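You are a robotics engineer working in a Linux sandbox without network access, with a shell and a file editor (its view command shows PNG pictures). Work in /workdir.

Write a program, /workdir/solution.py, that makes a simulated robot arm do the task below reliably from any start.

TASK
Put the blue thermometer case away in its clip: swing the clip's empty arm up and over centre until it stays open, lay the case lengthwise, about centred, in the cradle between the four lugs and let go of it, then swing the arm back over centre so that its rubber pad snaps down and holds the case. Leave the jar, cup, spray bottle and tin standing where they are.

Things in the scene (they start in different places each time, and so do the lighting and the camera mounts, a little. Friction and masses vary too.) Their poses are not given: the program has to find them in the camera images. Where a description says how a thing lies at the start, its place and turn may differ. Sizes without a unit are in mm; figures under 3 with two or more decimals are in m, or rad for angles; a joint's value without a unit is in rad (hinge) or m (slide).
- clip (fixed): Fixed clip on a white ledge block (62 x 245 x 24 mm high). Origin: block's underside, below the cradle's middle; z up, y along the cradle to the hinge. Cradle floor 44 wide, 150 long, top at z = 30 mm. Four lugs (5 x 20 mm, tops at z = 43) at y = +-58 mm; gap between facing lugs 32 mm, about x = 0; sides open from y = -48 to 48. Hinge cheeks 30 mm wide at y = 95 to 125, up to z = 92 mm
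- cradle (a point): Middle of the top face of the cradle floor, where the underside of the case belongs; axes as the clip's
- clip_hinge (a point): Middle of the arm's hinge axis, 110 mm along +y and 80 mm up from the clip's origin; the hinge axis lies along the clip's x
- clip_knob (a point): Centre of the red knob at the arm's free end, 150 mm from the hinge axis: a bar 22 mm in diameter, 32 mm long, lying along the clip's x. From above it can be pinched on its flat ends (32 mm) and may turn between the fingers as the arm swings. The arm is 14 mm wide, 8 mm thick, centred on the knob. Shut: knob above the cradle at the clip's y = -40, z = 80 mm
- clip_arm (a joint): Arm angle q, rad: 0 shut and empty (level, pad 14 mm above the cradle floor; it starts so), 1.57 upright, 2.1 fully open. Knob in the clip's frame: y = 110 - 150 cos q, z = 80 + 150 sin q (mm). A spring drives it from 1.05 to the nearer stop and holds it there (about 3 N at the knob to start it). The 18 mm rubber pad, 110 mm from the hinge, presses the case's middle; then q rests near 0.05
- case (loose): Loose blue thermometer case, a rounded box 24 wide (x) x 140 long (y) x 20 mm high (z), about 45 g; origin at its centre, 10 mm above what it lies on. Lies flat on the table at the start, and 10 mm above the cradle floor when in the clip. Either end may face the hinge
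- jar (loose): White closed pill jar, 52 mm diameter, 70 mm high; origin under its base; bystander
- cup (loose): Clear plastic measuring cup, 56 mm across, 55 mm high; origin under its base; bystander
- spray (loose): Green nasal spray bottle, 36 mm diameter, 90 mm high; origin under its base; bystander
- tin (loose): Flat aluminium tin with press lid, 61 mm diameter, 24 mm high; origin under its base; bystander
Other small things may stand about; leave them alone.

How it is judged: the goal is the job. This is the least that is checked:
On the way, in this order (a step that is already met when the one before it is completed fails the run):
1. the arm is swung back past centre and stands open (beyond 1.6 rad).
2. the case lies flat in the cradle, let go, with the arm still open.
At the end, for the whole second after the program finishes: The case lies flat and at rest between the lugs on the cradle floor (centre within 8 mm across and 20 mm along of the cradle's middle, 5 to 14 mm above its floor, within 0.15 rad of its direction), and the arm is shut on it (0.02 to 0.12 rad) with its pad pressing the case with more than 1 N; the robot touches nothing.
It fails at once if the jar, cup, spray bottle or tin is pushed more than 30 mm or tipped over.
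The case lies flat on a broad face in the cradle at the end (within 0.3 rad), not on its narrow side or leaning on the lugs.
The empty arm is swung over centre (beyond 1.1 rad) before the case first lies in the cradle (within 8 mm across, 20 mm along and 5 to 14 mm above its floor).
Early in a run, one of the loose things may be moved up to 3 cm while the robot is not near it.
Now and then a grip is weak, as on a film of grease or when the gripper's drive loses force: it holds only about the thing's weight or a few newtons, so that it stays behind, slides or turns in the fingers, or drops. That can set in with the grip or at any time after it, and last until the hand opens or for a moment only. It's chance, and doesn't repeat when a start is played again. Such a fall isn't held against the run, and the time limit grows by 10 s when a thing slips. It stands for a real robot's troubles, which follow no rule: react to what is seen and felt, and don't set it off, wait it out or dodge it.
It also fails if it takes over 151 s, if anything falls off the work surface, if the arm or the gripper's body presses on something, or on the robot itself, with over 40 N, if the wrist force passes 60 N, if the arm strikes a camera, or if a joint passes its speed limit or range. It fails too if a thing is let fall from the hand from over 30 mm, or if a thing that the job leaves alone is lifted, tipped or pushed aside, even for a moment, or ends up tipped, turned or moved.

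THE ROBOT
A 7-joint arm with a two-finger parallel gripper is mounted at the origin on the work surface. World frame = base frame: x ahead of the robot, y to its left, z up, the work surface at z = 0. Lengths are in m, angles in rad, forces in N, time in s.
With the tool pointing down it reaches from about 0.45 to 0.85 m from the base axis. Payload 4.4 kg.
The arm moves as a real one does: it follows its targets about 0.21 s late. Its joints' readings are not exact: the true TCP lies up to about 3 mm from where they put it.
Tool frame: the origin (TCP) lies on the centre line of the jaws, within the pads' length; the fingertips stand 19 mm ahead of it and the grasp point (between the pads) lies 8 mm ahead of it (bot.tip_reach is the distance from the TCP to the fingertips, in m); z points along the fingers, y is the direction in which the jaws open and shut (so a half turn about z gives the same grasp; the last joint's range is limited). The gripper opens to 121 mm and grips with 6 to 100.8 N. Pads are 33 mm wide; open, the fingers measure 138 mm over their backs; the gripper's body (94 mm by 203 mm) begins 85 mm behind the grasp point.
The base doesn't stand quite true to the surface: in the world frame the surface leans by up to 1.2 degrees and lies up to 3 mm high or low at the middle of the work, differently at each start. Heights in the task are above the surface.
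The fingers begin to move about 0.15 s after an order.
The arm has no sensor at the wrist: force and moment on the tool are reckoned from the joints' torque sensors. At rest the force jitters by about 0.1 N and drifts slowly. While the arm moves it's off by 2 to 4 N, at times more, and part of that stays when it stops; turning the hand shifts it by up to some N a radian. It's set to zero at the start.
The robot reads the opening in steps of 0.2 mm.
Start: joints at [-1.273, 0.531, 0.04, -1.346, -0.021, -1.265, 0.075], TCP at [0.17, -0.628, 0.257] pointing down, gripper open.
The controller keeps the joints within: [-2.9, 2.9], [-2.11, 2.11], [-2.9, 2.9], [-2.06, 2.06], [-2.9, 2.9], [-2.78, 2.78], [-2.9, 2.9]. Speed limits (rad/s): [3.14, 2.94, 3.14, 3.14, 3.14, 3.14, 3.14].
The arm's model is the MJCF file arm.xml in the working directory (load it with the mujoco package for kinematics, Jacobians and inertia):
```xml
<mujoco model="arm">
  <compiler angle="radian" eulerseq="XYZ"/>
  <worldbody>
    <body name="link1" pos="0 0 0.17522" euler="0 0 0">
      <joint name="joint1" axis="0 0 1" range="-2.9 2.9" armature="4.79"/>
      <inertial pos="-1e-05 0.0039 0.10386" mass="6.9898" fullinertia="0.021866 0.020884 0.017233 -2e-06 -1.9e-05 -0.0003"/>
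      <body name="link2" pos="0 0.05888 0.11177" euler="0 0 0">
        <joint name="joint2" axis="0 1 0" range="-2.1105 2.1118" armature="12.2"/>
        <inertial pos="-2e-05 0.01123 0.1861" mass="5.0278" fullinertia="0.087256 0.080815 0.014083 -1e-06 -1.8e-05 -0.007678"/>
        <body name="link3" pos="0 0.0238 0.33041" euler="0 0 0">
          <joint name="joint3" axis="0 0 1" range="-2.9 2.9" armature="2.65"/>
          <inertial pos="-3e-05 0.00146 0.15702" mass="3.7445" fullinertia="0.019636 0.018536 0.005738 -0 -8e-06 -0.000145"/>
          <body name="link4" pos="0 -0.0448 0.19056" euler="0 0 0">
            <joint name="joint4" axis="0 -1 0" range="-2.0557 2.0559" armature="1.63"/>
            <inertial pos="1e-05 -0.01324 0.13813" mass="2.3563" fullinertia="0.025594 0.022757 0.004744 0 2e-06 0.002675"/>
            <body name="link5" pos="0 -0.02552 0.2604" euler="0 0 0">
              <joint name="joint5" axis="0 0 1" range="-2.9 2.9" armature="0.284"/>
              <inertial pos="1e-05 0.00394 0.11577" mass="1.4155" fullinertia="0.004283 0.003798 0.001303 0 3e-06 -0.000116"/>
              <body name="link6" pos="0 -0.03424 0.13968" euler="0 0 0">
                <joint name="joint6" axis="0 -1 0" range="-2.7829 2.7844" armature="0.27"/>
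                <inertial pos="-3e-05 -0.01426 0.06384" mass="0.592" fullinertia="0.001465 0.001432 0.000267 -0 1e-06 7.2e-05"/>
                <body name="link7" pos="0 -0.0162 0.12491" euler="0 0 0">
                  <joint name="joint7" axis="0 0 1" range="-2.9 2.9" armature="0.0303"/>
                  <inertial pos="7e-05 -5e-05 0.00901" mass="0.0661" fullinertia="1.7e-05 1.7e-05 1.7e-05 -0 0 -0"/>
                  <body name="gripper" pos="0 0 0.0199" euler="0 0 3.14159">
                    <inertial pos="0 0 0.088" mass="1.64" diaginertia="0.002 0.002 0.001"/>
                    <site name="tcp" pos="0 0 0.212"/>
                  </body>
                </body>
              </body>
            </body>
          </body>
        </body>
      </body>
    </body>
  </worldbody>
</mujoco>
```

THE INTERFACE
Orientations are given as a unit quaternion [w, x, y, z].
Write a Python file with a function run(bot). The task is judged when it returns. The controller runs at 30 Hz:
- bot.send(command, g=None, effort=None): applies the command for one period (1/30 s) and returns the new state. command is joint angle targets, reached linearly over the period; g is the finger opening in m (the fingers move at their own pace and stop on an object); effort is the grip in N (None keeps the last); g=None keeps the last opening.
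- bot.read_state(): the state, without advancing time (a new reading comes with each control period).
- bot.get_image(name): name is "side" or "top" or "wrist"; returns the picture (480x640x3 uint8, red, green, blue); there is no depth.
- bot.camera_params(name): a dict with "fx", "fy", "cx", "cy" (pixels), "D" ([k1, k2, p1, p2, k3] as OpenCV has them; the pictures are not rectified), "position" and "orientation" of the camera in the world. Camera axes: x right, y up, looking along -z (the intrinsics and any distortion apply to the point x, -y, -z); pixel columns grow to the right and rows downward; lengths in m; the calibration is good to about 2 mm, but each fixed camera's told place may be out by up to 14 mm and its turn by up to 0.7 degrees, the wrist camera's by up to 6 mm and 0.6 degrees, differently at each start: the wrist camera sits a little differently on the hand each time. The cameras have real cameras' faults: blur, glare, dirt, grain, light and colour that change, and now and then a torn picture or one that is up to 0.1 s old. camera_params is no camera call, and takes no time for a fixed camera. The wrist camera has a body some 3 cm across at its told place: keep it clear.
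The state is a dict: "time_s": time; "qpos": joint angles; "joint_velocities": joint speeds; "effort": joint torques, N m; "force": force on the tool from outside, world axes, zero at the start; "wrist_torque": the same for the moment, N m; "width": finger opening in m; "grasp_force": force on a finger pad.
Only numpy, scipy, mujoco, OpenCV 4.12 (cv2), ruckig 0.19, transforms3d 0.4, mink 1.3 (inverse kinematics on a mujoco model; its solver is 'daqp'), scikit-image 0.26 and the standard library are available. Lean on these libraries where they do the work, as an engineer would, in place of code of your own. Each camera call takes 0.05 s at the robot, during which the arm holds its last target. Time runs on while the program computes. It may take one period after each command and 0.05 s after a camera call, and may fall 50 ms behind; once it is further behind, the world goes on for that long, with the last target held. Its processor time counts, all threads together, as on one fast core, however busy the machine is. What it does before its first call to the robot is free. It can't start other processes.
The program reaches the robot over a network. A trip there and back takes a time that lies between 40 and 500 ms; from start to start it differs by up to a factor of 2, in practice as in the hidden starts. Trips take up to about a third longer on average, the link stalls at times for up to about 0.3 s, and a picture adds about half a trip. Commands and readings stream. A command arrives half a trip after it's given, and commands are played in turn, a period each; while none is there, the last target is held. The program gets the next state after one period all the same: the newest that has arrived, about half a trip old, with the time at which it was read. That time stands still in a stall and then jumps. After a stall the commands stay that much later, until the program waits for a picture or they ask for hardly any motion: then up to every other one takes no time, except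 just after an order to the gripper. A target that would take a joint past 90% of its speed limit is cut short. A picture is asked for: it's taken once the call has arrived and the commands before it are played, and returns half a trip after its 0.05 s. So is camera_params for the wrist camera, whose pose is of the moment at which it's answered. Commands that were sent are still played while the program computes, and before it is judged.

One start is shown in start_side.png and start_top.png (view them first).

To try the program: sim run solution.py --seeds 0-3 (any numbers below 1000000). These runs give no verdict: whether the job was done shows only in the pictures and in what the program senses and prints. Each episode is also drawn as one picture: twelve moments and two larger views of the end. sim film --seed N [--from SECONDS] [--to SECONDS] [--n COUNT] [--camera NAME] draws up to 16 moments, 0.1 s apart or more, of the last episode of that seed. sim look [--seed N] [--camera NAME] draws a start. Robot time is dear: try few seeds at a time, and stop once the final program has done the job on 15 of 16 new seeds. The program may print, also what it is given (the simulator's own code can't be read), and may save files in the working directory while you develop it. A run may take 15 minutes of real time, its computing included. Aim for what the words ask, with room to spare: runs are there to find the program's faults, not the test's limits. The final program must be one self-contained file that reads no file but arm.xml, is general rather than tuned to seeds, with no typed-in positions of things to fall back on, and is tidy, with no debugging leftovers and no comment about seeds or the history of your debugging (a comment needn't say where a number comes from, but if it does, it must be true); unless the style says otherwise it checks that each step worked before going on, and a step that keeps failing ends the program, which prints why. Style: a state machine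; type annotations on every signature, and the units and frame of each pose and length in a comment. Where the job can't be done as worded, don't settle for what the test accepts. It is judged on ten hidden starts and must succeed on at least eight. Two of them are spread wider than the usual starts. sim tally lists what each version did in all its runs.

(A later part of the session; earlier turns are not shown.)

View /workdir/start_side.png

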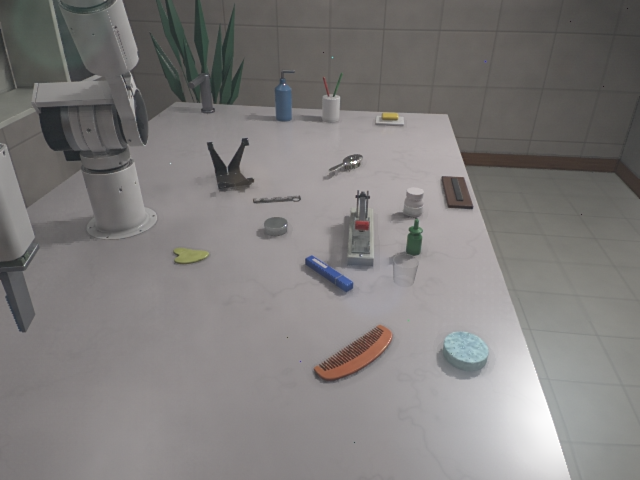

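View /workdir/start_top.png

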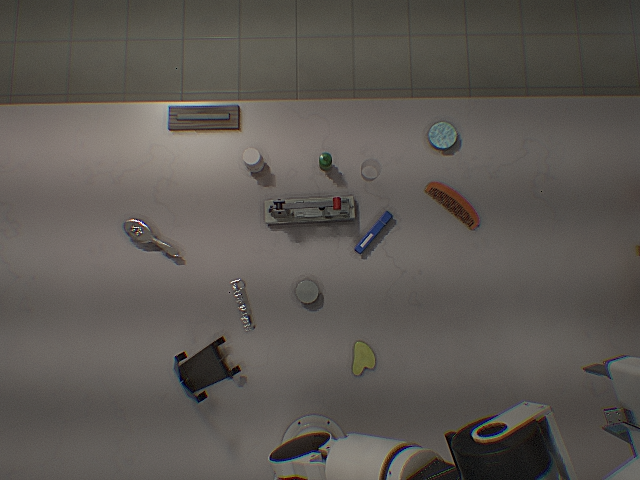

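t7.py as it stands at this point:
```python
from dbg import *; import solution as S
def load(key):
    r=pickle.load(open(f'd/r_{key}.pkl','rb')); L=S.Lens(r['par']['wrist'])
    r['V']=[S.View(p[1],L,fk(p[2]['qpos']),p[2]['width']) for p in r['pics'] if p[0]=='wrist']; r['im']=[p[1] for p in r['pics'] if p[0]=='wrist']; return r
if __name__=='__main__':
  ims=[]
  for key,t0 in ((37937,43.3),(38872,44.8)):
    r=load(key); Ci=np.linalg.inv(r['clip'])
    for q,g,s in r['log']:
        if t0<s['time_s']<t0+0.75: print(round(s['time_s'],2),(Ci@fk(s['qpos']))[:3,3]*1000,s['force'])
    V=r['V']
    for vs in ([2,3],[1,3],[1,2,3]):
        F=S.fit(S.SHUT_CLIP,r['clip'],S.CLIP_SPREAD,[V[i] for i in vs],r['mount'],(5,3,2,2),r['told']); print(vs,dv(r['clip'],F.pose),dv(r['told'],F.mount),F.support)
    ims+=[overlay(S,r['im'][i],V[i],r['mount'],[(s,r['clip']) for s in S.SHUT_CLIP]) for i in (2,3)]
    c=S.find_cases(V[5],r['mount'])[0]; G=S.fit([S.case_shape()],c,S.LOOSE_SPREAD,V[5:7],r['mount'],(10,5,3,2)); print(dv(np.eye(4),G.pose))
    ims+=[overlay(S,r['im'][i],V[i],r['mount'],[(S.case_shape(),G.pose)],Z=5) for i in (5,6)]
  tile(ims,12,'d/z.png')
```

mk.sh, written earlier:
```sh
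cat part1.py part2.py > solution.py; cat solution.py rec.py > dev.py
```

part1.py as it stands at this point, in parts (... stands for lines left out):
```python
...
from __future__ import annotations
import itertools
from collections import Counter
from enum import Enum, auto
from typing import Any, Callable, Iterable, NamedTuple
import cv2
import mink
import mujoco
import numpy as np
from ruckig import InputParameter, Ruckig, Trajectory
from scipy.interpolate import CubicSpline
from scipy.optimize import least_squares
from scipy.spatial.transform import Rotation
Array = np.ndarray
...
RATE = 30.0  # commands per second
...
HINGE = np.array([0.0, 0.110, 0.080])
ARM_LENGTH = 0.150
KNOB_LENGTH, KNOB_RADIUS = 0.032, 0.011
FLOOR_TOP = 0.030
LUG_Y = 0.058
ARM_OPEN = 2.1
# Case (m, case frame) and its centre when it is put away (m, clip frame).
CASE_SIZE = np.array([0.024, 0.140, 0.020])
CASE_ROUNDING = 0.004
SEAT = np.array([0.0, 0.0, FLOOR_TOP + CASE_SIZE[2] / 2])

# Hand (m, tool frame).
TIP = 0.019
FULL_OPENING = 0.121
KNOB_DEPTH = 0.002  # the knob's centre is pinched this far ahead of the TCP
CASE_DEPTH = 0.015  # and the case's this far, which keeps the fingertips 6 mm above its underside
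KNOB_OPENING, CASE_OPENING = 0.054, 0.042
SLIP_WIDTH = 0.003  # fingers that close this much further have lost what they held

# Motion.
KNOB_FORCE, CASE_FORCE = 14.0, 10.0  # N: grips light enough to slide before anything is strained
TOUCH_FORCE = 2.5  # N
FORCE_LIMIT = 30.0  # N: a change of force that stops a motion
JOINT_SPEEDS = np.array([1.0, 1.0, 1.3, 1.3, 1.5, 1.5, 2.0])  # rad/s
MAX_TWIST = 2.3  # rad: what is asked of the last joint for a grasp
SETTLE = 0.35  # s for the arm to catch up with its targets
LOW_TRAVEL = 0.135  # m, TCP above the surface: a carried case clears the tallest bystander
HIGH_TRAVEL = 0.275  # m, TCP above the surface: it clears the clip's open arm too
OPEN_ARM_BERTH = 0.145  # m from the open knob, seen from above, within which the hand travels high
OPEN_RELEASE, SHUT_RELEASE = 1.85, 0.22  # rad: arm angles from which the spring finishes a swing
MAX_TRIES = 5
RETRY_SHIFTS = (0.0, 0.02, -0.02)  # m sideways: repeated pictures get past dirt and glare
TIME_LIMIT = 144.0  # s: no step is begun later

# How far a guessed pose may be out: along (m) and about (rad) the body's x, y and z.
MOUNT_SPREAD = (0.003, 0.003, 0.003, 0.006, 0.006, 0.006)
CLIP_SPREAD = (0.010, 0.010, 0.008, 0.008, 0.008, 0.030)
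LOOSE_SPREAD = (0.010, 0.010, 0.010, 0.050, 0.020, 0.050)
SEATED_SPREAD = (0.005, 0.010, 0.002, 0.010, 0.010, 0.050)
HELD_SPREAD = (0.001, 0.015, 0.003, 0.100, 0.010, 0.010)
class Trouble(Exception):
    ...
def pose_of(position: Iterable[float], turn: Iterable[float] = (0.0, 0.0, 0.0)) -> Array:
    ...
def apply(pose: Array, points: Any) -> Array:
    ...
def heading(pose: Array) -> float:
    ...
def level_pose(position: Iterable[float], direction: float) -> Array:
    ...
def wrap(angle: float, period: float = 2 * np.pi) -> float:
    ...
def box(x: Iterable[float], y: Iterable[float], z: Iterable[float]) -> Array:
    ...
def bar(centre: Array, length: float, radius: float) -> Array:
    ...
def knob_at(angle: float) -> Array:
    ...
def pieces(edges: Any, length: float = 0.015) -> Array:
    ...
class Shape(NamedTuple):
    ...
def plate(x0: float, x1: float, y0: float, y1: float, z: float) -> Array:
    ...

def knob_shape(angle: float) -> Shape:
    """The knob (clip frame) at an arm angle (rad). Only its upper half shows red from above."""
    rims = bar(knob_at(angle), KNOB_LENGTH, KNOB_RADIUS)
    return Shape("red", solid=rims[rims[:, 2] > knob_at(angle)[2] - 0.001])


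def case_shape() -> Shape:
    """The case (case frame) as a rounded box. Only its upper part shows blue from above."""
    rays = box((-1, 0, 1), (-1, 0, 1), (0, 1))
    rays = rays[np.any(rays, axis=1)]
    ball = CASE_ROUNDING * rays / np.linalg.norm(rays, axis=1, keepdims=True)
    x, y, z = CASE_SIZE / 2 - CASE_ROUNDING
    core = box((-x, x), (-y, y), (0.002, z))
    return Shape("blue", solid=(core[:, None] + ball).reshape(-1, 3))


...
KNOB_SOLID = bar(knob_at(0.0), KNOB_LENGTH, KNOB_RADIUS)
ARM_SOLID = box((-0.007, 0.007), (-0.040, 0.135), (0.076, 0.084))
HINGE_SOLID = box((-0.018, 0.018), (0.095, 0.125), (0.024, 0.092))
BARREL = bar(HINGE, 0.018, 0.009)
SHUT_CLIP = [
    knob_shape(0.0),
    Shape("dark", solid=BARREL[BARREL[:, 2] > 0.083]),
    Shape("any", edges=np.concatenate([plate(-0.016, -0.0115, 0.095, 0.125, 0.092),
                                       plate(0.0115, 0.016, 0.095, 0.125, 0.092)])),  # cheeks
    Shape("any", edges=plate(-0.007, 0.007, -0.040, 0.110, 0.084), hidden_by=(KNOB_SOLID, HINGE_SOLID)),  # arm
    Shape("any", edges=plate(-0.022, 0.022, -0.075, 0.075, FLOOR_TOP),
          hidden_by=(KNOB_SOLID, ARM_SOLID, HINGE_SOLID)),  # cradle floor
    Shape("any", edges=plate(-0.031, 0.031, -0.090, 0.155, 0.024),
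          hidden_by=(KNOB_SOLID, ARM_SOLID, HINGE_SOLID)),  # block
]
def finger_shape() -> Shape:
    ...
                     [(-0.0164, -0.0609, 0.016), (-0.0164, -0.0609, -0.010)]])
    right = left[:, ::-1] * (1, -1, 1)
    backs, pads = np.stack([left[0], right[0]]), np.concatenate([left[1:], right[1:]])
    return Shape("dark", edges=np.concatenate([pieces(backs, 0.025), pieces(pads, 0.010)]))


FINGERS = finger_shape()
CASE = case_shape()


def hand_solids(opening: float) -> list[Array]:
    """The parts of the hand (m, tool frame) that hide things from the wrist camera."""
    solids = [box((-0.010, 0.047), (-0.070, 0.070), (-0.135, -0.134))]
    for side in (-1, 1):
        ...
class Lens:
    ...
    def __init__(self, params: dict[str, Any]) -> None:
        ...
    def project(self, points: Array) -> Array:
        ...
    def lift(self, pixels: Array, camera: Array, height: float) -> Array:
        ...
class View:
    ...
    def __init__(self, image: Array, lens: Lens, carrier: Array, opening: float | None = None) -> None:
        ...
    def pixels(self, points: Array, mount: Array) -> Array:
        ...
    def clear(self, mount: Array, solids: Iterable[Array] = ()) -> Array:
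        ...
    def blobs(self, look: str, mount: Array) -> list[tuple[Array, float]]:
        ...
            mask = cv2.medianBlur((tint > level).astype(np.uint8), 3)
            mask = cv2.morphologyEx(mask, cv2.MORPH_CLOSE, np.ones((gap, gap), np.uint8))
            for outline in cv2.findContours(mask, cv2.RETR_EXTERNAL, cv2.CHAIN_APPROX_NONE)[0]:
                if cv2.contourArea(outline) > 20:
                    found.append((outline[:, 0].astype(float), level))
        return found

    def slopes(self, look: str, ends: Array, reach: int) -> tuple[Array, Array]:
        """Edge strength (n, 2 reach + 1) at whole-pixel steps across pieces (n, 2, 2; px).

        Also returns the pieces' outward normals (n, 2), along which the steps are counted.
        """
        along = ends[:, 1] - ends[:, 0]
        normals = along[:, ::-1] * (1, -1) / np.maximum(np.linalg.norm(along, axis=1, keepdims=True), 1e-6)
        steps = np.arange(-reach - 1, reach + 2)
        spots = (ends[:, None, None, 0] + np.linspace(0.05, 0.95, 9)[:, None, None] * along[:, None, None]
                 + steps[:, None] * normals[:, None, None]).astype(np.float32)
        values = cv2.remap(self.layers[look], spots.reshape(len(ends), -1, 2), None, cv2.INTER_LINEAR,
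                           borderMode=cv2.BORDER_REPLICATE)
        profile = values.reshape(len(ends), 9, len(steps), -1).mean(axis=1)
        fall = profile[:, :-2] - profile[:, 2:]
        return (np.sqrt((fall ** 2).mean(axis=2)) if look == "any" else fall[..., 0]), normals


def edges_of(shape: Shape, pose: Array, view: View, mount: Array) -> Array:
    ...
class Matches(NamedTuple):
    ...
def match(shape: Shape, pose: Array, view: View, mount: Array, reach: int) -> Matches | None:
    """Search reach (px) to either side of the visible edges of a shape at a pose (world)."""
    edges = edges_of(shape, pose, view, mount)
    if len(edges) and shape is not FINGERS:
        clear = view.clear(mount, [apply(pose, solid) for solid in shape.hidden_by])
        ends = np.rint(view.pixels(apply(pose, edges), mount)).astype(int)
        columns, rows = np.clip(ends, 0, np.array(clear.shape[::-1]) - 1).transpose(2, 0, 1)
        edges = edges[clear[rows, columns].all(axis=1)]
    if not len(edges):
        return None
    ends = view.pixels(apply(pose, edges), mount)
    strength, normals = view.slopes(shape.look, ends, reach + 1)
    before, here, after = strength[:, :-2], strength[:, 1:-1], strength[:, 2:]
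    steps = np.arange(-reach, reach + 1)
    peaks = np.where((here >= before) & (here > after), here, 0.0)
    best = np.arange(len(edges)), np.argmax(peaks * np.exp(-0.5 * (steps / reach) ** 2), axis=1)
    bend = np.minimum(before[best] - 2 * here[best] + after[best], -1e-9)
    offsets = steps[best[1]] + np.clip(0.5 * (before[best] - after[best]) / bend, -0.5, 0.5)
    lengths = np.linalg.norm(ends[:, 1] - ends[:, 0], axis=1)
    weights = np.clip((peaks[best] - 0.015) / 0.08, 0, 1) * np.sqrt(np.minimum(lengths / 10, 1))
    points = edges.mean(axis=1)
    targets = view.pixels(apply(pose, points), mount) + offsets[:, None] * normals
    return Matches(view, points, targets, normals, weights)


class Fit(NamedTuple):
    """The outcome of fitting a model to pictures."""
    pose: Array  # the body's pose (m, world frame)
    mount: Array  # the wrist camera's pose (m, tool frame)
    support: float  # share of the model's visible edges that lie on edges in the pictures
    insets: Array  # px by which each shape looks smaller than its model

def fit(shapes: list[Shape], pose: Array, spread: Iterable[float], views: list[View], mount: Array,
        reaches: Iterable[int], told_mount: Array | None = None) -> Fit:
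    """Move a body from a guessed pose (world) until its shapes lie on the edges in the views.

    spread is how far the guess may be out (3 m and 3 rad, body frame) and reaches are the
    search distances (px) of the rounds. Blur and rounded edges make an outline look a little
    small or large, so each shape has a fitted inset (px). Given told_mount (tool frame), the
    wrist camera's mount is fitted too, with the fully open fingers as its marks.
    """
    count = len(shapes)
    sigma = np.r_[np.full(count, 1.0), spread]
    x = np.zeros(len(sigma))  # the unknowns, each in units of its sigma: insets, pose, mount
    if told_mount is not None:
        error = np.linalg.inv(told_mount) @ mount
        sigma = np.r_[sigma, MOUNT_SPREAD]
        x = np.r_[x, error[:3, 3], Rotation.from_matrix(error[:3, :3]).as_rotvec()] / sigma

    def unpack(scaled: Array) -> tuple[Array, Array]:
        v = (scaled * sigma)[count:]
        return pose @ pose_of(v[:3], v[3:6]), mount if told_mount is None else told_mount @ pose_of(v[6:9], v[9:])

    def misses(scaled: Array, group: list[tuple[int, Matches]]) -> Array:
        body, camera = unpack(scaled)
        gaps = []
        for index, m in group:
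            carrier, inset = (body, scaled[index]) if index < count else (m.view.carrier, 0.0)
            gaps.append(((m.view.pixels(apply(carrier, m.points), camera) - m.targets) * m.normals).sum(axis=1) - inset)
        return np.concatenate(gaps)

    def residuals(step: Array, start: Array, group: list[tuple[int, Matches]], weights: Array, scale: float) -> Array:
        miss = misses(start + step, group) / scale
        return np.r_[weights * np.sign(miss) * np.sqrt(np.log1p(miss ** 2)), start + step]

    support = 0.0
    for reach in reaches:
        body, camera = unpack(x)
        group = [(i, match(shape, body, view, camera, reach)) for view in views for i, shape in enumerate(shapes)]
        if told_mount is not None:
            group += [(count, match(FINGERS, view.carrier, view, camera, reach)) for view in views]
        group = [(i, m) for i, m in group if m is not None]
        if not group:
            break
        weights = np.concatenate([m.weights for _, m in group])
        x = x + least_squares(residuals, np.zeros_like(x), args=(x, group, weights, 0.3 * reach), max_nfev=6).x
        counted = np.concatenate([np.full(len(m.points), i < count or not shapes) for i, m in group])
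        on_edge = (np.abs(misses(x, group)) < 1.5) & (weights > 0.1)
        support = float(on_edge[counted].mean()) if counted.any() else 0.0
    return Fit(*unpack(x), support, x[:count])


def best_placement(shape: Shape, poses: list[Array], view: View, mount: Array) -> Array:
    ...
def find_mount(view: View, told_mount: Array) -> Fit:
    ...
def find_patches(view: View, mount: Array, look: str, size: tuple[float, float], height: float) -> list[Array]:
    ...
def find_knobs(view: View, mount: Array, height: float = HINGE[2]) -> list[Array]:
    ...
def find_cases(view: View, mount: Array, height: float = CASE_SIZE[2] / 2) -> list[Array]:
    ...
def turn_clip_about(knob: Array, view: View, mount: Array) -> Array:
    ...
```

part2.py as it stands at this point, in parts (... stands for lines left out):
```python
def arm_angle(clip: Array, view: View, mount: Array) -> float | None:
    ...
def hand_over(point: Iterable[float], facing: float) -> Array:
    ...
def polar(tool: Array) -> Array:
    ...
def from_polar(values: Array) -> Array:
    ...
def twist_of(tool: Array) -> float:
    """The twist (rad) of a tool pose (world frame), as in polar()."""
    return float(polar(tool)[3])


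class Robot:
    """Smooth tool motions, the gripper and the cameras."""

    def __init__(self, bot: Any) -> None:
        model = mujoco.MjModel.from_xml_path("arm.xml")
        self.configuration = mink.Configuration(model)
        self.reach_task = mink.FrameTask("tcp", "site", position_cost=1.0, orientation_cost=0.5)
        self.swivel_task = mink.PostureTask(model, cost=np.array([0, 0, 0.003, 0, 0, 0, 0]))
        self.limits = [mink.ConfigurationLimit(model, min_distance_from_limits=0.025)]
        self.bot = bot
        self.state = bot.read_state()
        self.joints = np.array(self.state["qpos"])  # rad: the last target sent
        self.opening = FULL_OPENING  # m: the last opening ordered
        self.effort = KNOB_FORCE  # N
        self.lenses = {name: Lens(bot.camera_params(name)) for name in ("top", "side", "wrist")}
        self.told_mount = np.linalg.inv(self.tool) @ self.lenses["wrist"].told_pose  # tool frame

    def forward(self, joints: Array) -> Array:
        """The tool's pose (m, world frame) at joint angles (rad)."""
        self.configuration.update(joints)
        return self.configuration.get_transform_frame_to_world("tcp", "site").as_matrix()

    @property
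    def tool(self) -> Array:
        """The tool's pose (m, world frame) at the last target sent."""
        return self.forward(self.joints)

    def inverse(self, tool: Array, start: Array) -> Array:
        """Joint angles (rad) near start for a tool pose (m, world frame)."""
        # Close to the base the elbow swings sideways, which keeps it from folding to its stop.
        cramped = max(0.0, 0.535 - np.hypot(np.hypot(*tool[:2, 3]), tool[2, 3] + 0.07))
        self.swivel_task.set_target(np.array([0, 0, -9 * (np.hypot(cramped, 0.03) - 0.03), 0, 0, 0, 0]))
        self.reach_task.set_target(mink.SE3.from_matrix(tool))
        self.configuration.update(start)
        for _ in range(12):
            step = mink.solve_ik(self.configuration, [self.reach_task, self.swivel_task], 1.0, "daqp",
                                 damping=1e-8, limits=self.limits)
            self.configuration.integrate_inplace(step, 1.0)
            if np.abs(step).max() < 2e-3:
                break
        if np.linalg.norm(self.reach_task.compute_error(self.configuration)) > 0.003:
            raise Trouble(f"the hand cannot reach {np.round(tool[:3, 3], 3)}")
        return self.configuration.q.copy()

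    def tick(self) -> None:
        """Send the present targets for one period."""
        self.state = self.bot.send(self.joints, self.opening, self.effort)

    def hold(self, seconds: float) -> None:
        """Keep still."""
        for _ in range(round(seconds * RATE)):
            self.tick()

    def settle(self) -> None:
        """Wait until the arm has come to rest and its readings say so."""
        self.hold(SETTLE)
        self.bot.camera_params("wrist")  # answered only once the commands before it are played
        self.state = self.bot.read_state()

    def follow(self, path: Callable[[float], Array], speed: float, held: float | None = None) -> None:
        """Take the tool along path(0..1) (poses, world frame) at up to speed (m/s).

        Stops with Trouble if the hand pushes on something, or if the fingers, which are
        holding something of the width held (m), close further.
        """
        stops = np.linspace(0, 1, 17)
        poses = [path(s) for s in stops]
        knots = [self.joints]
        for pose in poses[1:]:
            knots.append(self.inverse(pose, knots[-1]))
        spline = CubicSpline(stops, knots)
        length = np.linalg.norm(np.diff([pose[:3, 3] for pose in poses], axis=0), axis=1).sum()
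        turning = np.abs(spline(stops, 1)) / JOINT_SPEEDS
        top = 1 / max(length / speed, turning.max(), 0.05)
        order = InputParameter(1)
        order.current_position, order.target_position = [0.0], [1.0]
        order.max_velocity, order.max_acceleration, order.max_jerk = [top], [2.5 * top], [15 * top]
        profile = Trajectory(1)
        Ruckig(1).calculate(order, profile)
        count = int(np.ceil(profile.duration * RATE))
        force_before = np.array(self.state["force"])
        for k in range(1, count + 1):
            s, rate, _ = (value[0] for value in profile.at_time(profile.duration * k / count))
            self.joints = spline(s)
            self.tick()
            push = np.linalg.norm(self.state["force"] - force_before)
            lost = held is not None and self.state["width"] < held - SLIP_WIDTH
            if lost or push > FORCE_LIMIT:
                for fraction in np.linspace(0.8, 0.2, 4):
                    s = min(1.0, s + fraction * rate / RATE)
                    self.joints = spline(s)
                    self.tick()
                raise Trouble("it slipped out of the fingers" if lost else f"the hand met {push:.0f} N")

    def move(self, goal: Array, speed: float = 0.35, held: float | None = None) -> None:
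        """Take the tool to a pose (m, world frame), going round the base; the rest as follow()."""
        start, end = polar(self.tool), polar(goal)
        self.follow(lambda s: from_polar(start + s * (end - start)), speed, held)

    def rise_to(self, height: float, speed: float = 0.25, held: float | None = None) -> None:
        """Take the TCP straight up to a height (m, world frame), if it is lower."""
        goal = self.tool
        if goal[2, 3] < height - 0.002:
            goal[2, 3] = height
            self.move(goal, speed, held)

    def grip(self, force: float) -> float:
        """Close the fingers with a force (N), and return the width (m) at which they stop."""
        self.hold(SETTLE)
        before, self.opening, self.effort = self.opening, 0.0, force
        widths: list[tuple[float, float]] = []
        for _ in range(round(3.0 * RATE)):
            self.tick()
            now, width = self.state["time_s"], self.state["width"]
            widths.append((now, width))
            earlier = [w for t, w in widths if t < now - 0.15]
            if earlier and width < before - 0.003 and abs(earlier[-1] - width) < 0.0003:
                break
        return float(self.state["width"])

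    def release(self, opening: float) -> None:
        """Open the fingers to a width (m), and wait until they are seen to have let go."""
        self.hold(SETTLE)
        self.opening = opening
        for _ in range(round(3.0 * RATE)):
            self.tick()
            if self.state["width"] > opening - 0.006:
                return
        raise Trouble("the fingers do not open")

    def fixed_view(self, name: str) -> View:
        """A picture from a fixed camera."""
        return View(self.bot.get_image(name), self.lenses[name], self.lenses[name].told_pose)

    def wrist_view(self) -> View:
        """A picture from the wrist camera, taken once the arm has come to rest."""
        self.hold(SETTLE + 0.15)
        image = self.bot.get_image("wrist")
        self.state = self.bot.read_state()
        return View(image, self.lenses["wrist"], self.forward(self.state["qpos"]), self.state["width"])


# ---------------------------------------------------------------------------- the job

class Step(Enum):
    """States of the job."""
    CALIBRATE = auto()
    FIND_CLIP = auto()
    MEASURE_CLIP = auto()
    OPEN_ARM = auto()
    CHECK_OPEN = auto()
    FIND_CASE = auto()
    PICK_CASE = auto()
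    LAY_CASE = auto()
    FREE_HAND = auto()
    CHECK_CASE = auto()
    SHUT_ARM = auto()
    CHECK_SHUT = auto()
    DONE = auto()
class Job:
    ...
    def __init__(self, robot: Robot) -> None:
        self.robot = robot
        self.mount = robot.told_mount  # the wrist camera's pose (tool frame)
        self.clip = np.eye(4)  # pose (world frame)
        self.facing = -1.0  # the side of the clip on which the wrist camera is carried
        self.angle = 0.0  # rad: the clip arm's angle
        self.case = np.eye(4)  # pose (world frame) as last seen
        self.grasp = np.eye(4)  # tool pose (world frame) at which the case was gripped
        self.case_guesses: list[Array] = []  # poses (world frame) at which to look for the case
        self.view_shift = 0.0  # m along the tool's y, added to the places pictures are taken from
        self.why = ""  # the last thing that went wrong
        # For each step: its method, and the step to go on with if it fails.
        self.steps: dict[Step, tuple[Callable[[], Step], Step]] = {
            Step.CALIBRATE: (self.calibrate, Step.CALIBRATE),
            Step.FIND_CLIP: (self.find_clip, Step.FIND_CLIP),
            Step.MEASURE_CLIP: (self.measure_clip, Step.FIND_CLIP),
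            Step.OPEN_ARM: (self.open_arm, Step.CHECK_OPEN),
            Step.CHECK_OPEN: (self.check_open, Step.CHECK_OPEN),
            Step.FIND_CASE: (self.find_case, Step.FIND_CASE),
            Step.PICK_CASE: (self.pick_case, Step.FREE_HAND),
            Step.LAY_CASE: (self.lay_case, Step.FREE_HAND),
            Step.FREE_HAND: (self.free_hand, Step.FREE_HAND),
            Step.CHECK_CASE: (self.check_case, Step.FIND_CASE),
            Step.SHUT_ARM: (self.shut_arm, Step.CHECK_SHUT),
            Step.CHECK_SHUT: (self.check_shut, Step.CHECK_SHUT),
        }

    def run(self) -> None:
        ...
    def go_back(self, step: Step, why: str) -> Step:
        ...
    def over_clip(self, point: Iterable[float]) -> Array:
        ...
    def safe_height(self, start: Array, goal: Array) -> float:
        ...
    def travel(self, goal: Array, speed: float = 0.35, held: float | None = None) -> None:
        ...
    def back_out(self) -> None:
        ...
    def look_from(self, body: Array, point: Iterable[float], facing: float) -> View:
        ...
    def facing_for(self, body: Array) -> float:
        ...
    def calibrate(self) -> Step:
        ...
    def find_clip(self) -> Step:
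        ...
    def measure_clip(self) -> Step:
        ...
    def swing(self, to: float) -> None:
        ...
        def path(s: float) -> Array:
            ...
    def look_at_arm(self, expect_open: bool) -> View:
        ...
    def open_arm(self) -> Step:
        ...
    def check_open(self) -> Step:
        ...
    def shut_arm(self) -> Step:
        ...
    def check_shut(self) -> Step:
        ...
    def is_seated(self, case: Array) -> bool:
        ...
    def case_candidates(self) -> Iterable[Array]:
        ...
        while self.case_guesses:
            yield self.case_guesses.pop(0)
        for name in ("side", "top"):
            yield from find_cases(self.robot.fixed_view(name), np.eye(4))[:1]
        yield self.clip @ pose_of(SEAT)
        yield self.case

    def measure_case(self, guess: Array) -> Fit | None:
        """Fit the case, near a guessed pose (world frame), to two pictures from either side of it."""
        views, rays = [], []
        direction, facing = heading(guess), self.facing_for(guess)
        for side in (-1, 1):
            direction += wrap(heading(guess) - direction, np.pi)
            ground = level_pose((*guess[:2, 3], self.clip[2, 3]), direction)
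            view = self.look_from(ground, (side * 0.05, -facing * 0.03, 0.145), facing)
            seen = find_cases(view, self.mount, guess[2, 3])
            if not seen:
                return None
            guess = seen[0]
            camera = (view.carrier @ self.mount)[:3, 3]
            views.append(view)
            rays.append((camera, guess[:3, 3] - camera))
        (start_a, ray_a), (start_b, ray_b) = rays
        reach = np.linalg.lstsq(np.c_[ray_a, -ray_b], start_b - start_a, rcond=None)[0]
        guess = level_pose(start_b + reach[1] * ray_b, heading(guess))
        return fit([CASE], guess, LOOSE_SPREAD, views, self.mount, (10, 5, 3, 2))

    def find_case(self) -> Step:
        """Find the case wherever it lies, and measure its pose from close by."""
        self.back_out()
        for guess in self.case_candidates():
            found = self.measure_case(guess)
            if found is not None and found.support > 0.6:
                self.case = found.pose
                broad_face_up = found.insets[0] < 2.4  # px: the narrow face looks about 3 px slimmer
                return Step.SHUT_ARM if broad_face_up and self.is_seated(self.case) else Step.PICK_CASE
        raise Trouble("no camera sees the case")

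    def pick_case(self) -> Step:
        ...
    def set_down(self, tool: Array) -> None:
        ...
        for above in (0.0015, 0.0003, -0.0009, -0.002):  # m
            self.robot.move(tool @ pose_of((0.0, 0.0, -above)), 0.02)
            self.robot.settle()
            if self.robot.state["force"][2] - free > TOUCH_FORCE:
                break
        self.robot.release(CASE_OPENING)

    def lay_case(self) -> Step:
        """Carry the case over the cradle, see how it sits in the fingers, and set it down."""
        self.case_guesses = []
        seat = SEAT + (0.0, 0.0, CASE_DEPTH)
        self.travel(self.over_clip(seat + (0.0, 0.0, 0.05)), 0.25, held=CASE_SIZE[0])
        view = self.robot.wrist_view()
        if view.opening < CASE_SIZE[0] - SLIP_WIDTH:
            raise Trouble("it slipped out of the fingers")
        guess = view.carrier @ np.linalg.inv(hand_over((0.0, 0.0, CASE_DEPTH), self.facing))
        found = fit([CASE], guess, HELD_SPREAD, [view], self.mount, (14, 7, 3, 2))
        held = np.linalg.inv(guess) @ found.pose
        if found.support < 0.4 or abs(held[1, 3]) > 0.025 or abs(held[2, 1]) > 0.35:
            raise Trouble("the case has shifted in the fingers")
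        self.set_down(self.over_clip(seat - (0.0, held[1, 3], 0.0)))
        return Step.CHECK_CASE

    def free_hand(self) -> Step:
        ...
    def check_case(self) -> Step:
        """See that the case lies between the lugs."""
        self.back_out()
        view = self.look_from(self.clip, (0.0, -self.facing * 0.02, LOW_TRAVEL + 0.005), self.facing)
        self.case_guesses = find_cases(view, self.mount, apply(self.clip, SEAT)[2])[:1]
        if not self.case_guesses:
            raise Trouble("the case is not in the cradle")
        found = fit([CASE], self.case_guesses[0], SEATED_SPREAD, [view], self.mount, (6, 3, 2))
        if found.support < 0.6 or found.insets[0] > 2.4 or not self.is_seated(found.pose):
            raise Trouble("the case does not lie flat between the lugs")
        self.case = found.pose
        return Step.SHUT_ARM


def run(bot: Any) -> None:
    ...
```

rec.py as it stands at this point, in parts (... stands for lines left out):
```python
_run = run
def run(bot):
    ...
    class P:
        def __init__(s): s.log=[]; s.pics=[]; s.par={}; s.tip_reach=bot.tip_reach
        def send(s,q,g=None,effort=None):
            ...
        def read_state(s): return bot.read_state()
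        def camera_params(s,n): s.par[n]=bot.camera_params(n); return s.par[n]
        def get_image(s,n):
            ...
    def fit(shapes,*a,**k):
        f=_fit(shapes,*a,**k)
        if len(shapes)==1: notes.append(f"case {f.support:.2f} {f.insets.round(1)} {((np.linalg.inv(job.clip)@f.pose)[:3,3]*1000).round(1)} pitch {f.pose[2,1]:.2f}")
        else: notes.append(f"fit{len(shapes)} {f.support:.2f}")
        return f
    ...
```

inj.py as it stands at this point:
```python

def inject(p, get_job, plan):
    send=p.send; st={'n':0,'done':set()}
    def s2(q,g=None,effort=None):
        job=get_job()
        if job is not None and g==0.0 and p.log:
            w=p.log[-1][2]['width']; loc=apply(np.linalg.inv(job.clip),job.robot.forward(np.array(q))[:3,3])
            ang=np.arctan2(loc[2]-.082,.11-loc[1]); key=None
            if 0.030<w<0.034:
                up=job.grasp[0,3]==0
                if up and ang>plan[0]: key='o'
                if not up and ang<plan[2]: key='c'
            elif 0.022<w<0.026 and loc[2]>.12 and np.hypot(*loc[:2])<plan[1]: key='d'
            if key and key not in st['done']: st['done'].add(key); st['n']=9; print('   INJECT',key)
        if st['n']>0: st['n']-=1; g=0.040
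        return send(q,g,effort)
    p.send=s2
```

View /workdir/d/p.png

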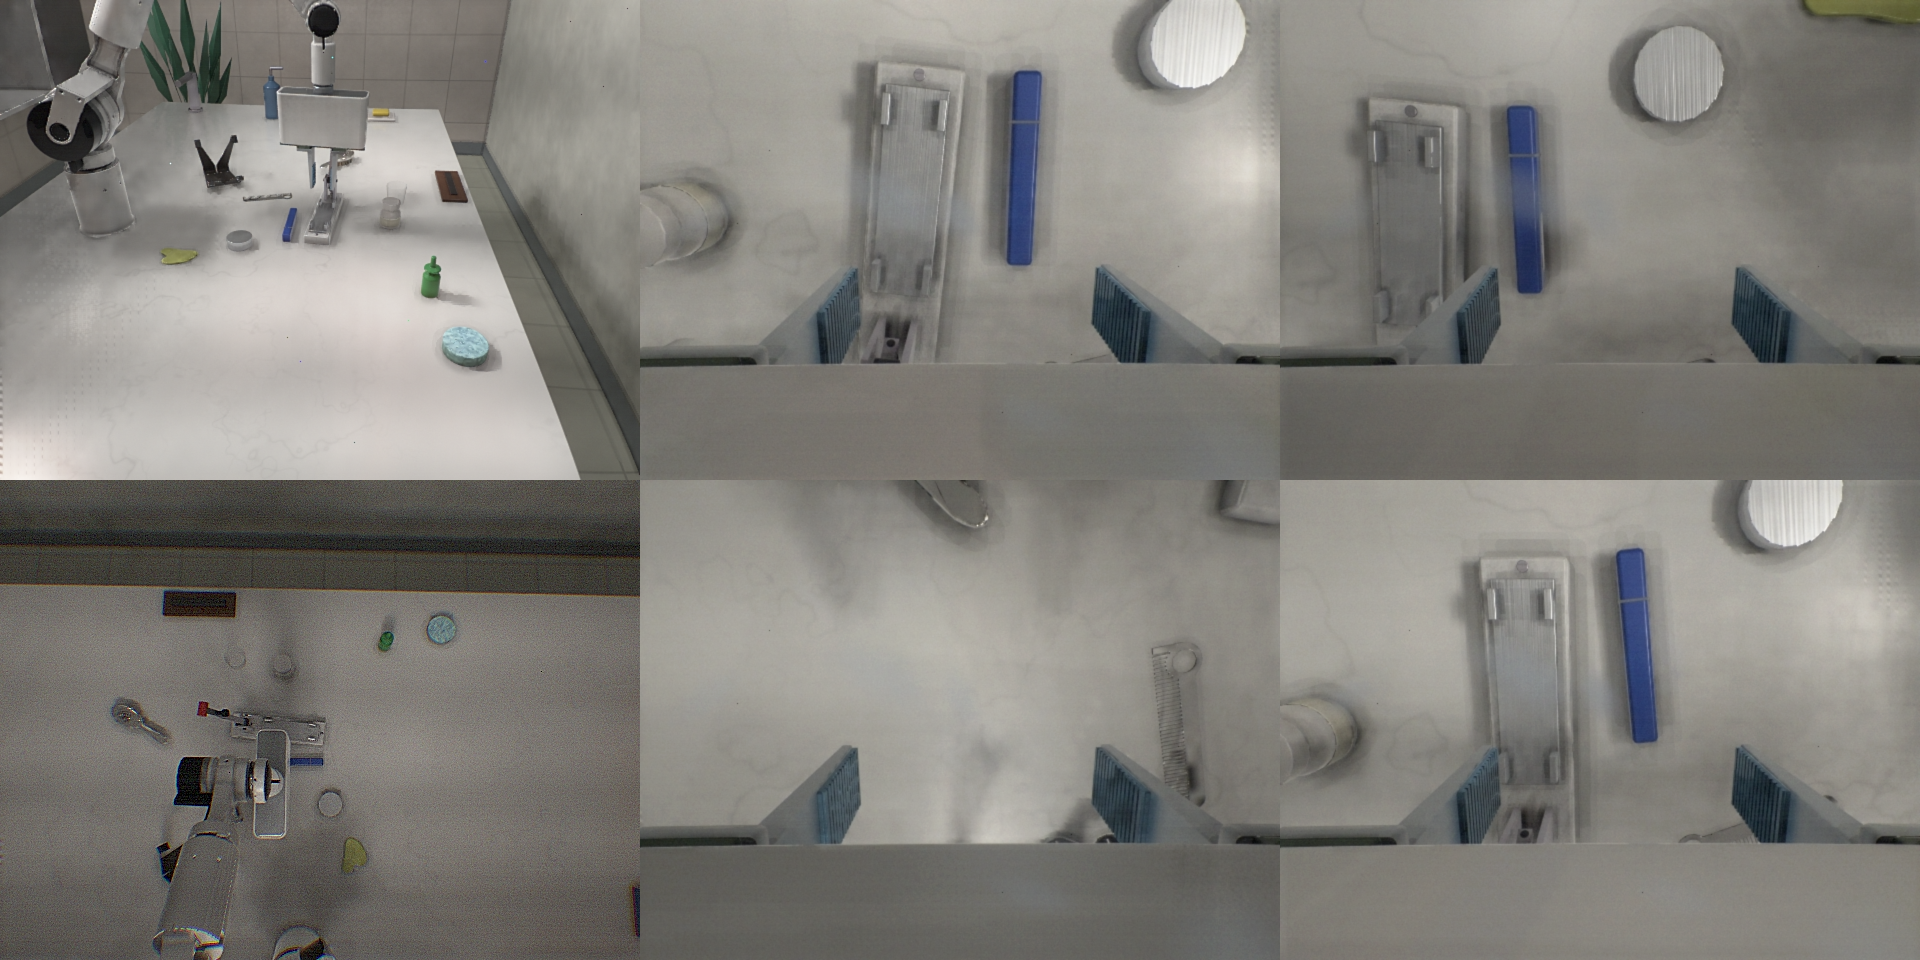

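```bash
cd /workdir; python - <<'E'
s=open('part1.py').read()
def rep(a,b):
    global s
    assert a in s,a
    s=s.replace(a,b)
rep('''def case_shape() -> Shape:
    """The case (case frame) as a rounded box. Only its upper part shows blue from above."""''','''def case_shape(size: Array) -> Shape:
    """The case (case frame) as a rounded box of a size (m). Only its upper part shows blue from above."""''')
rep("x, y, z = CASE_SIZE / 2","x, y, z = size / 2")
rep("(0.002, z))","(z - 0.004, z))")
rep("CASE = case_shape()","CASE, CASE_ON_EDGE = case_shape(CASE_SIZE), case_shape(CASE_SIZE[::-1])")
rep("support, x[:count])","support)")
rep("    insets: Array  # px by which each shape looks smaller than its model\n","")
rep("KNOB_OPENING, CASE_OPENING =","EDGE_DEPTH = 0.023  # or this far when it is on its narrow side and only its top is gripped\nKNOB_OPENING, CASE_OPENING =")
rep("MAX_TRIES = 5","TIP_OVER = 0.79  # rad: past the 0.69 at which the case balances on a long edge\nMAX_TRIES = 6")
rep("FULL_OPENING = 0.121\n","FULL_OPENING = 0.121\nWRIST = (0.0, 0.0, -0.357)  # where the last two joints' axes pass each other\n")
rep('''    def slopes(self''','''    def clutter(self, area: Array, mount: Array, ignored: Array) -> float:
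        """Share of a convex area that shows edges, apart from those of a solid (corners; m, world frame).

        Parts of the area that are out of sight count a little too.
        """
        inside = np.zeros(self.colour.shape[:2], np.uint8)
        hull = cv2.convexHull(self.pixels(area, mount).astype(np.int32))
        cv2.fillConvexPoly(inside, hull, 1)
        smooth = cv2.GaussianBlur(self.layers["any"], (0, 0), 1.5)
        steep = np.hypot(cv2.Sobel(smooth, -1, 1, 0), cv2.Sobel(smooth, -1, 0, 1)).max(axis=2) > 0.13
        seen = cv2.erode(self.clear(mount, [ignored]), np.ones((9, 9), np.uint8)) & inside
        size = cv2.contourArea(hull)
        return float((steep & seen).sum() / size + 0.02 * (1 - seen.sum() / size))

    def slopes(self''')
open('part1.py','w').write(s)

s=open('part2.py').read()
rep("cramped = max(0.0, 0.535 - np.hypot(np.hypot(*tool[:2, 3]), tool[2, 3] + 0.07))","cramped = max(0.0, 0.535 - np.linalg.norm(apply(tool, WRIST) - SHOULDER))")
rep("    PICK_CASE = auto()\n","    FIND_ROOM = auto()\n    PICK_CASE = auto()\n    TIP_CASE = auto()\n")
rep("            Step.PICK_CASE: (self.pick_case, Step.FREE_HAND),\n","            Step.FIND_ROOM: (self.find_room, Step.FIND_ROOM),\n            Step.PICK_CASE: (self.pick_case, Step.FREE_HAND),\n            Step.TIP_CASE: (self.tip_case, Step.FREE_HAND),\n")
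rep('''        self.grasp = np.eye(4)''','''        self.on_edge = False  # whether it then lay on its narrow side
        self.ground: Array | None = None  # point (m, world frame) of the surface where the case first lay
        self.room = np.eye(4)  # pose (world frame) on the surface, with free space along its x
        self.grasp = np.eye(4)''')
rep('''    def measure_case(self, guess: Array) -> Fit | None:
        """Fit the case, near a guessed pose (world frame), to two pictures from either side of it."""''','''    def measure_case(self, guess: Array) -> bool:
        """Fit the case, near a guessed pose (world frame), to two pictures from either side of it.

        Returns whether it was found.
        """''')
rep('''            if not seen:
                return None
''','''            if not seen:
                return False
''')
rep('''        return fit([CASE], guess, LOOSE_SPREAD, views, self.mount, (10, 5, 3, 2))
''','''        flat, on_edge = [fit([shape], guess, LOOSE_SPREAD, views, self.mount, (10, 5, 3, 2))
                         for shape in (CASE, CASE_ON_EDGE)]
        self.on_edge = on_edge.support > flat.support + 0.1
        found = on_edge if self.on_edge else flat
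        if found.support < 0.6:
            return False
        self.case = found.pose
        return True
''')
a=s.index("        for guess in self.case_candidates():"); b=s.index("    def lay_case")
s=s[:a]+'''        if not any(self.measure_case(guess) for guess in self.case_candidates()):
            raise Trouble("no camera sees the case")
        if self.ground is None:
            self.ground = self.case[:3, 3] - (0.0, 0.0, CASE_SIZE[2] / 2)
        if self.on_edge:
            return self.go_back(Step.FIND_ROOM, "the case lies on its narrow side")
        return Step.SHUT_ARM if self.is_seated(self.case) else Step.PICK_CASE

    def pick_case(self) -> Step:
        """Grip the case across its middle and lift it."""
        self.case_guesses = [self.case]
        width, other_width = CASE_SIZE[[2, 0] if self.on_edge else [0, 2]]
        slope = pose_of((0, 0, 0), (np.arcsin(self.case[2, 1]), 0, 0))
        frame = level_pose(self.case[:3, 3], heading(self.case)) @ slope
        depth = EDGE_DEPTH if self.on_edge else CASE_DEPTH
        self.grasp = frame @ hand_over((0.0, 0.0, depth), self.facing_for(frame))
        if self.safe_height(self.grasp, self.grasp) > self.clip[2, 3] + LOW_TRAVEL:
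            raise Trouble("the case lies too close to the clip's open arm to be gripped")
        self.robot.opening = CASE_OPENING
        self.travel(self.grasp @ pose_of((0.0, 0.0, -0.035)))
        self.robot.move(self.grasp, 0.06)
        felt = self.robot.grip(CASE_FORCE)
        if abs(felt - other_width) < 0.001:
            self.robot.release(CASE_OPENING)
            self.back_out()
            self.on_edge = not self.on_edge
            self.case[2, 3] += (other_width - width) / 2  # its top stays where it was seen
            return self.go_back(Step.FIND_ROOM if self.on_edge else Step.PICK_CASE, "the case has another face up")
        if abs(felt - width) > 0.002:
            raise Trouble(f"the fingers closed to {felt * 1000:.0f} mm, not across the case")
        self.robot.rise_to(self.clip[2, 3] + LOW_TRAVEL, 0.12, held=width)
        return Step.TIP_CASE if self.on_edge else Step.LAY_CASE

    def set_down(self, tool: Array, width: float, doubt: float) -> None:
        """Lower the case, held across a width (m), until it is felt to touch.

        That is expected with the tool at a pose (world frame), give or take doubt (m) in height.
        """
        self.robot.move(pose_of((0.0, 0.0, 0.016)) @ tool, 0.06, held=width)
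        free = self.robot.state["force"][2]
        for above in np.arange(doubt, -doubt - 0.001, -0.0012):
            self.robot.move(pose_of((0.0, 0.0, above)) @ tool, 0.02)
            self.robot.settle()
            if self.robot.state["force"][2] - free > TOUCH_FORCE:
                return

    def find_room(self) -> Step:
        """Find bare surface, near where the case first lay, for the hand to lean over away from the clip."""
        away = self.ground - self.clip[:3, 3]
        base = pose_of(self.ground, (0.0, 0.0, np.arctan2(away[1], away[0])))
        facing = self.facing_for(base)
        view = self.look_from(base, (0.12, -facing * 0.01, 0.32), facing)
        case = apply(self.case, box((-0.02, 0.02), (-0.08, 0.08), (-0.012, 0.012)))
        swept = np.concatenate([box((-0.04, 0.04), (-0.085, 0.085), (0,)), box((0.24,), (-0.065, 0.065), (0,))])
        rooms = [base @ pose_of((x, y, 0.0), (0.0, 0.0, turn))
                 for x, y, turn in box((0.0, 0.06), (0.0, -0.06, 0.06), np.linspace(-0.8, 0.8, 5))]
        rated = [(view.clutter(apply(room, swept), self.mount, case), k) for k, room in enumerate(rooms)
                 if 0.52 < np.linalg.norm(apply(self.tipped(room), WRIST) - SHOULDER) < 0.85
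                 and abs(twist_of(self.tipped(room))) < MAX_TWIST - 0.3]
        if not rated or min(rated)[0] > 0.015:
            raise Trouble("there is no room to tip the case over")
        self.room = rooms[min(rated)[1]]
        return Step.PICK_CASE

    def tipped(self, room: Array) -> Array:
        """Tool pose (world frame) with the case standing tipped on a long edge at a pose on the surface."""
        height = (CASE_SIZE[0] * np.cos(TIP_OVER) + CASE_SIZE[2] * np.sin(TIP_OVER)) / 2
        case = room @ pose_of((0.0, 0.0, height), (0.0, TIP_OVER, 0.0))
        return min((case @ hand_over((0.0, 0.0, EDGE_DEPTH), facing) for facing in (-1.0, 1.0)),
                   key=lambda tool: abs(twist_of(tool)))

    def tip_case(self) -> Step:
        """Stand the case on a long edge, leaning past its balance, and draw the fingers out from it."""
        self.case_guesses = []
        tool, width = self.tipped(self.room), CASE_SIZE[2]
        upright = from_polar(np.r_[polar(tool)[:2], self.clip[2, 3] + LOW_TRAVEL, twist_of(tool), 0.0, 0.0, 0.0])
        self.travel(upright, 0.25, held=width)
        self.robot.move(pose_of((0.0, 0.0, upright[2, 3] - tool[2, 3])) @ tool, 0.1, held=width)
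        self.set_down(tool, width, 0.004)
        self.robot.release(width + 0.004)
        self.robot.move(self.robot.tool @ pose_of((0.0, 0.0, -0.03)), 0.04)
        self.robot.rise_to(upright[2, 3])
        self.robot.move(upright)
        self.case_guesses = [self.room @ pose_of((0.0, 0.0, CASE_SIZE[2] / 2))]
        return Step.FIND_CASE

'''+s[b:]
rep('''        self.set_down(self.over_clip(seat - (0.0, held[1, 3], 0.0)))
''','''        self.set_down(self.over_clip(seat - (0.0, held[1, 3], 0.0)), CASE_SIZE[0], 0.0015)
        self.robot.release(CASE_OPENING)
''')
rep("found.support < 0.6 or found.insets[0] > 2.4 or not","found.support < 0.6 or not")
rep("> opening - 0.006:","> opening - 0.002:")
open('part2.py','w').write(s)
s=open('part1.py').read()
rep("# Motion.\n","# Motion.\nSHOULDER = (0.0, 0.0, 0.287)  # m, world frame\n")
open('part1.py','w').write(s)
s=open('rec.py').read()
rep(" {f.insets.round(1)}","")
open('rec.py','w').write(s)
s=open('inj.py').read()
rep("if not up and ang<plan[2]","if not up and job.robot.effort==14 and loc[2]>.12 and ang<plan[2]")
rep("elif 0.022<w<0.026 and","elif 0.022<w<0.026 and job.robot.effort==10 and")
open('inj.py','w').write(s)
E
sh mk.sh; cat > t14.py <<'E'
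from t7 import *
import time
for k,i in ((38221,8),(38221,5),(37937,6),(36664,6),(39878,6),(40809,6),(40284,9),(38560,6),(36050,6)):
    r=load(k); V=r['V']; mt=r['mount']
    if k==38221 and i==5: i=6
    if k==38221 and i==8: i=8
    c=S.find_cases(V[i+1],mt)[0]
    fs=[S.fit([sh],c,S.LOOSE_SPREAD,V[i:i+2],mt,(10,5,3,2)) for sh in (S.CASE,S.CASE_ON_EDGE)]
    print(k,i,[(round(f.support,2),round((np.linalg.inv(r['clip'])@f.pose)[2,3]*1000,1)) for f in fs])
ims=[]
for k in (38221,37937,40284,38560,36050,39878):
    r=load(k); V=r['V'][5]; sm=cv2.GaussianBlur(V.layers['any'],(0,0),1.5); st=np.hypot(cv2.Sobel(sm,-1,1,0),cv2.Sobel(sm,-1,0,1)).max(2)>.13
    im=r['im'][5][...,::-1].copy(); im[st]=(0,255,255); ims.append(im)
tile(ims,3,'d/z.png')
# dry run of the tipping motion on a kinematic stand-in
class B:
    def __init__(s,r): s.r=r; s.q=r['log'][-1][0]; s.t=0; s.g=.02; s.mx=0; s.Q=[]
    def read_state(s): return dict(qpos=s.q,time_s=s.t,force=np.zeros(3),width=s.g)
    def camera_params(s,n): return s.r['par'][n]
    def send(s,q,g=None,e=None): s.mx=max(s.mx,np.abs(q-s.q).max()*30); s.q=q; s.Q.append(q); s.t+=1/30; s.g=max(g,.02); return s.read_state()
r=load(38221)
for p in ((.5,-.28),(.43,-.15),(.62,-.2),(.38,-.3),(.6,-.39)):
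  for turn in (-.8,0,.8):
    b=B(r); R=S.Robot(b); J=S.Job(R); J.clip=r['clip']; J.angle=2.1; R.opening=0.
    a=np.array(p)-J.clip[:2,3]; J.room=S.pose_of((*p,0),(0,0,np.arctan2(a[1],a[0])+turn)); T=J.tipped(J.room); d=np.linalg.norm(S.apply(T,S.WRIST)-S.SHOULDER)
    if not .52<d<.85: print(p,turn,'skip',round(d,2)); continue
    try: J.tip_case(); print(p,turn,round(d,2),round(b.t,1),round(b.mx,2),np.abs(b.Q).max(0).round(2))
    except S.Trouble as e: print(p,turn,round(d,2),e)
E
python t14.py
```

View /workdir/d/z.png

```text
38221 8 [(0.47, np.float64(16.8)), (1.0, np.float64(16.0))]
38221 6 [(1.0, np.float64(11.7)), (0.88, np.float64(9.9))]
37937 6 [(1.0, np.float64(7.8)), (0.8, np.float64(5.1))]
36664 6 [(1.0, np.float64(11.5)), (0.9, np.float64(9.4))]
39878 6 [(1.0, np.float64(12.6)), (0.9, np.float64(9.9))]
40809 6 [(1.0, np.float64(12.2)), (0.9, np.float64(10.2))]
40284 9 [(1.0, np.float64(11.4)), (0.86, np.float64(9.4))]
38560 6 [(0.99, np.float64(10.4)), (0.9, np.float64(8.1))]
36050 6 [(1.0, np.float64(11.4)), (0.9, np.float64(9.1))]
(0.5, -0.28) -0.8 skip 0.52
(0.5, -0.28) 0 0.71 16.7 1.48 [0.85 1.   0.   1.88 0.59 1.59 1.7 ]
(0.5, -0.28) 0.8 0.83 17.1 1.97 [0.61 1.2  0.   1.88 0.25 2.03 1.7 ]
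(0.43, -0.15) -0.8 skip 0.26
(0.43, -0.15) 0 skip 0.47
(0.43, -0.15) 0.8 0.64 17.7 1.94 [0.67 0.91 0.09 1.98 0.48 1.55 1.7 ]
(0.62, -0.2) -0.8 0.65 16.4 1.48 [0.73 0.92 0.   1.88 0.89 1.26 1.7 ]
(0.62, -0.2) 0 0.83 16.5 1.96 [0.56 1.21 0.   1.88 0.52 1.91 1.7 ]
(0.62, -0.2) 0.8 skip 0.92
(0.38, -0.3) -0.8 skip 0.4
(0.38, -0.3) 0 0.6 17.0 1.32 [1.11 0.87 0.   1.94 0.67 1.4  1.7 ]
(0.38, -0.3) 0.8 0.73 16.9 1.73 [0.83 1.02 0.   1.92 0.29 1.77 1.7 ]
(0.6, -0.39) -0.8 0.74 17.1 1.38 [0.95 1.03 0.   1.88 0.81 1.39 1.7 ]
(0.6, -0.39) 0 skip 0.91
(0.6, -0.39) 0.8 skip 0.98
```

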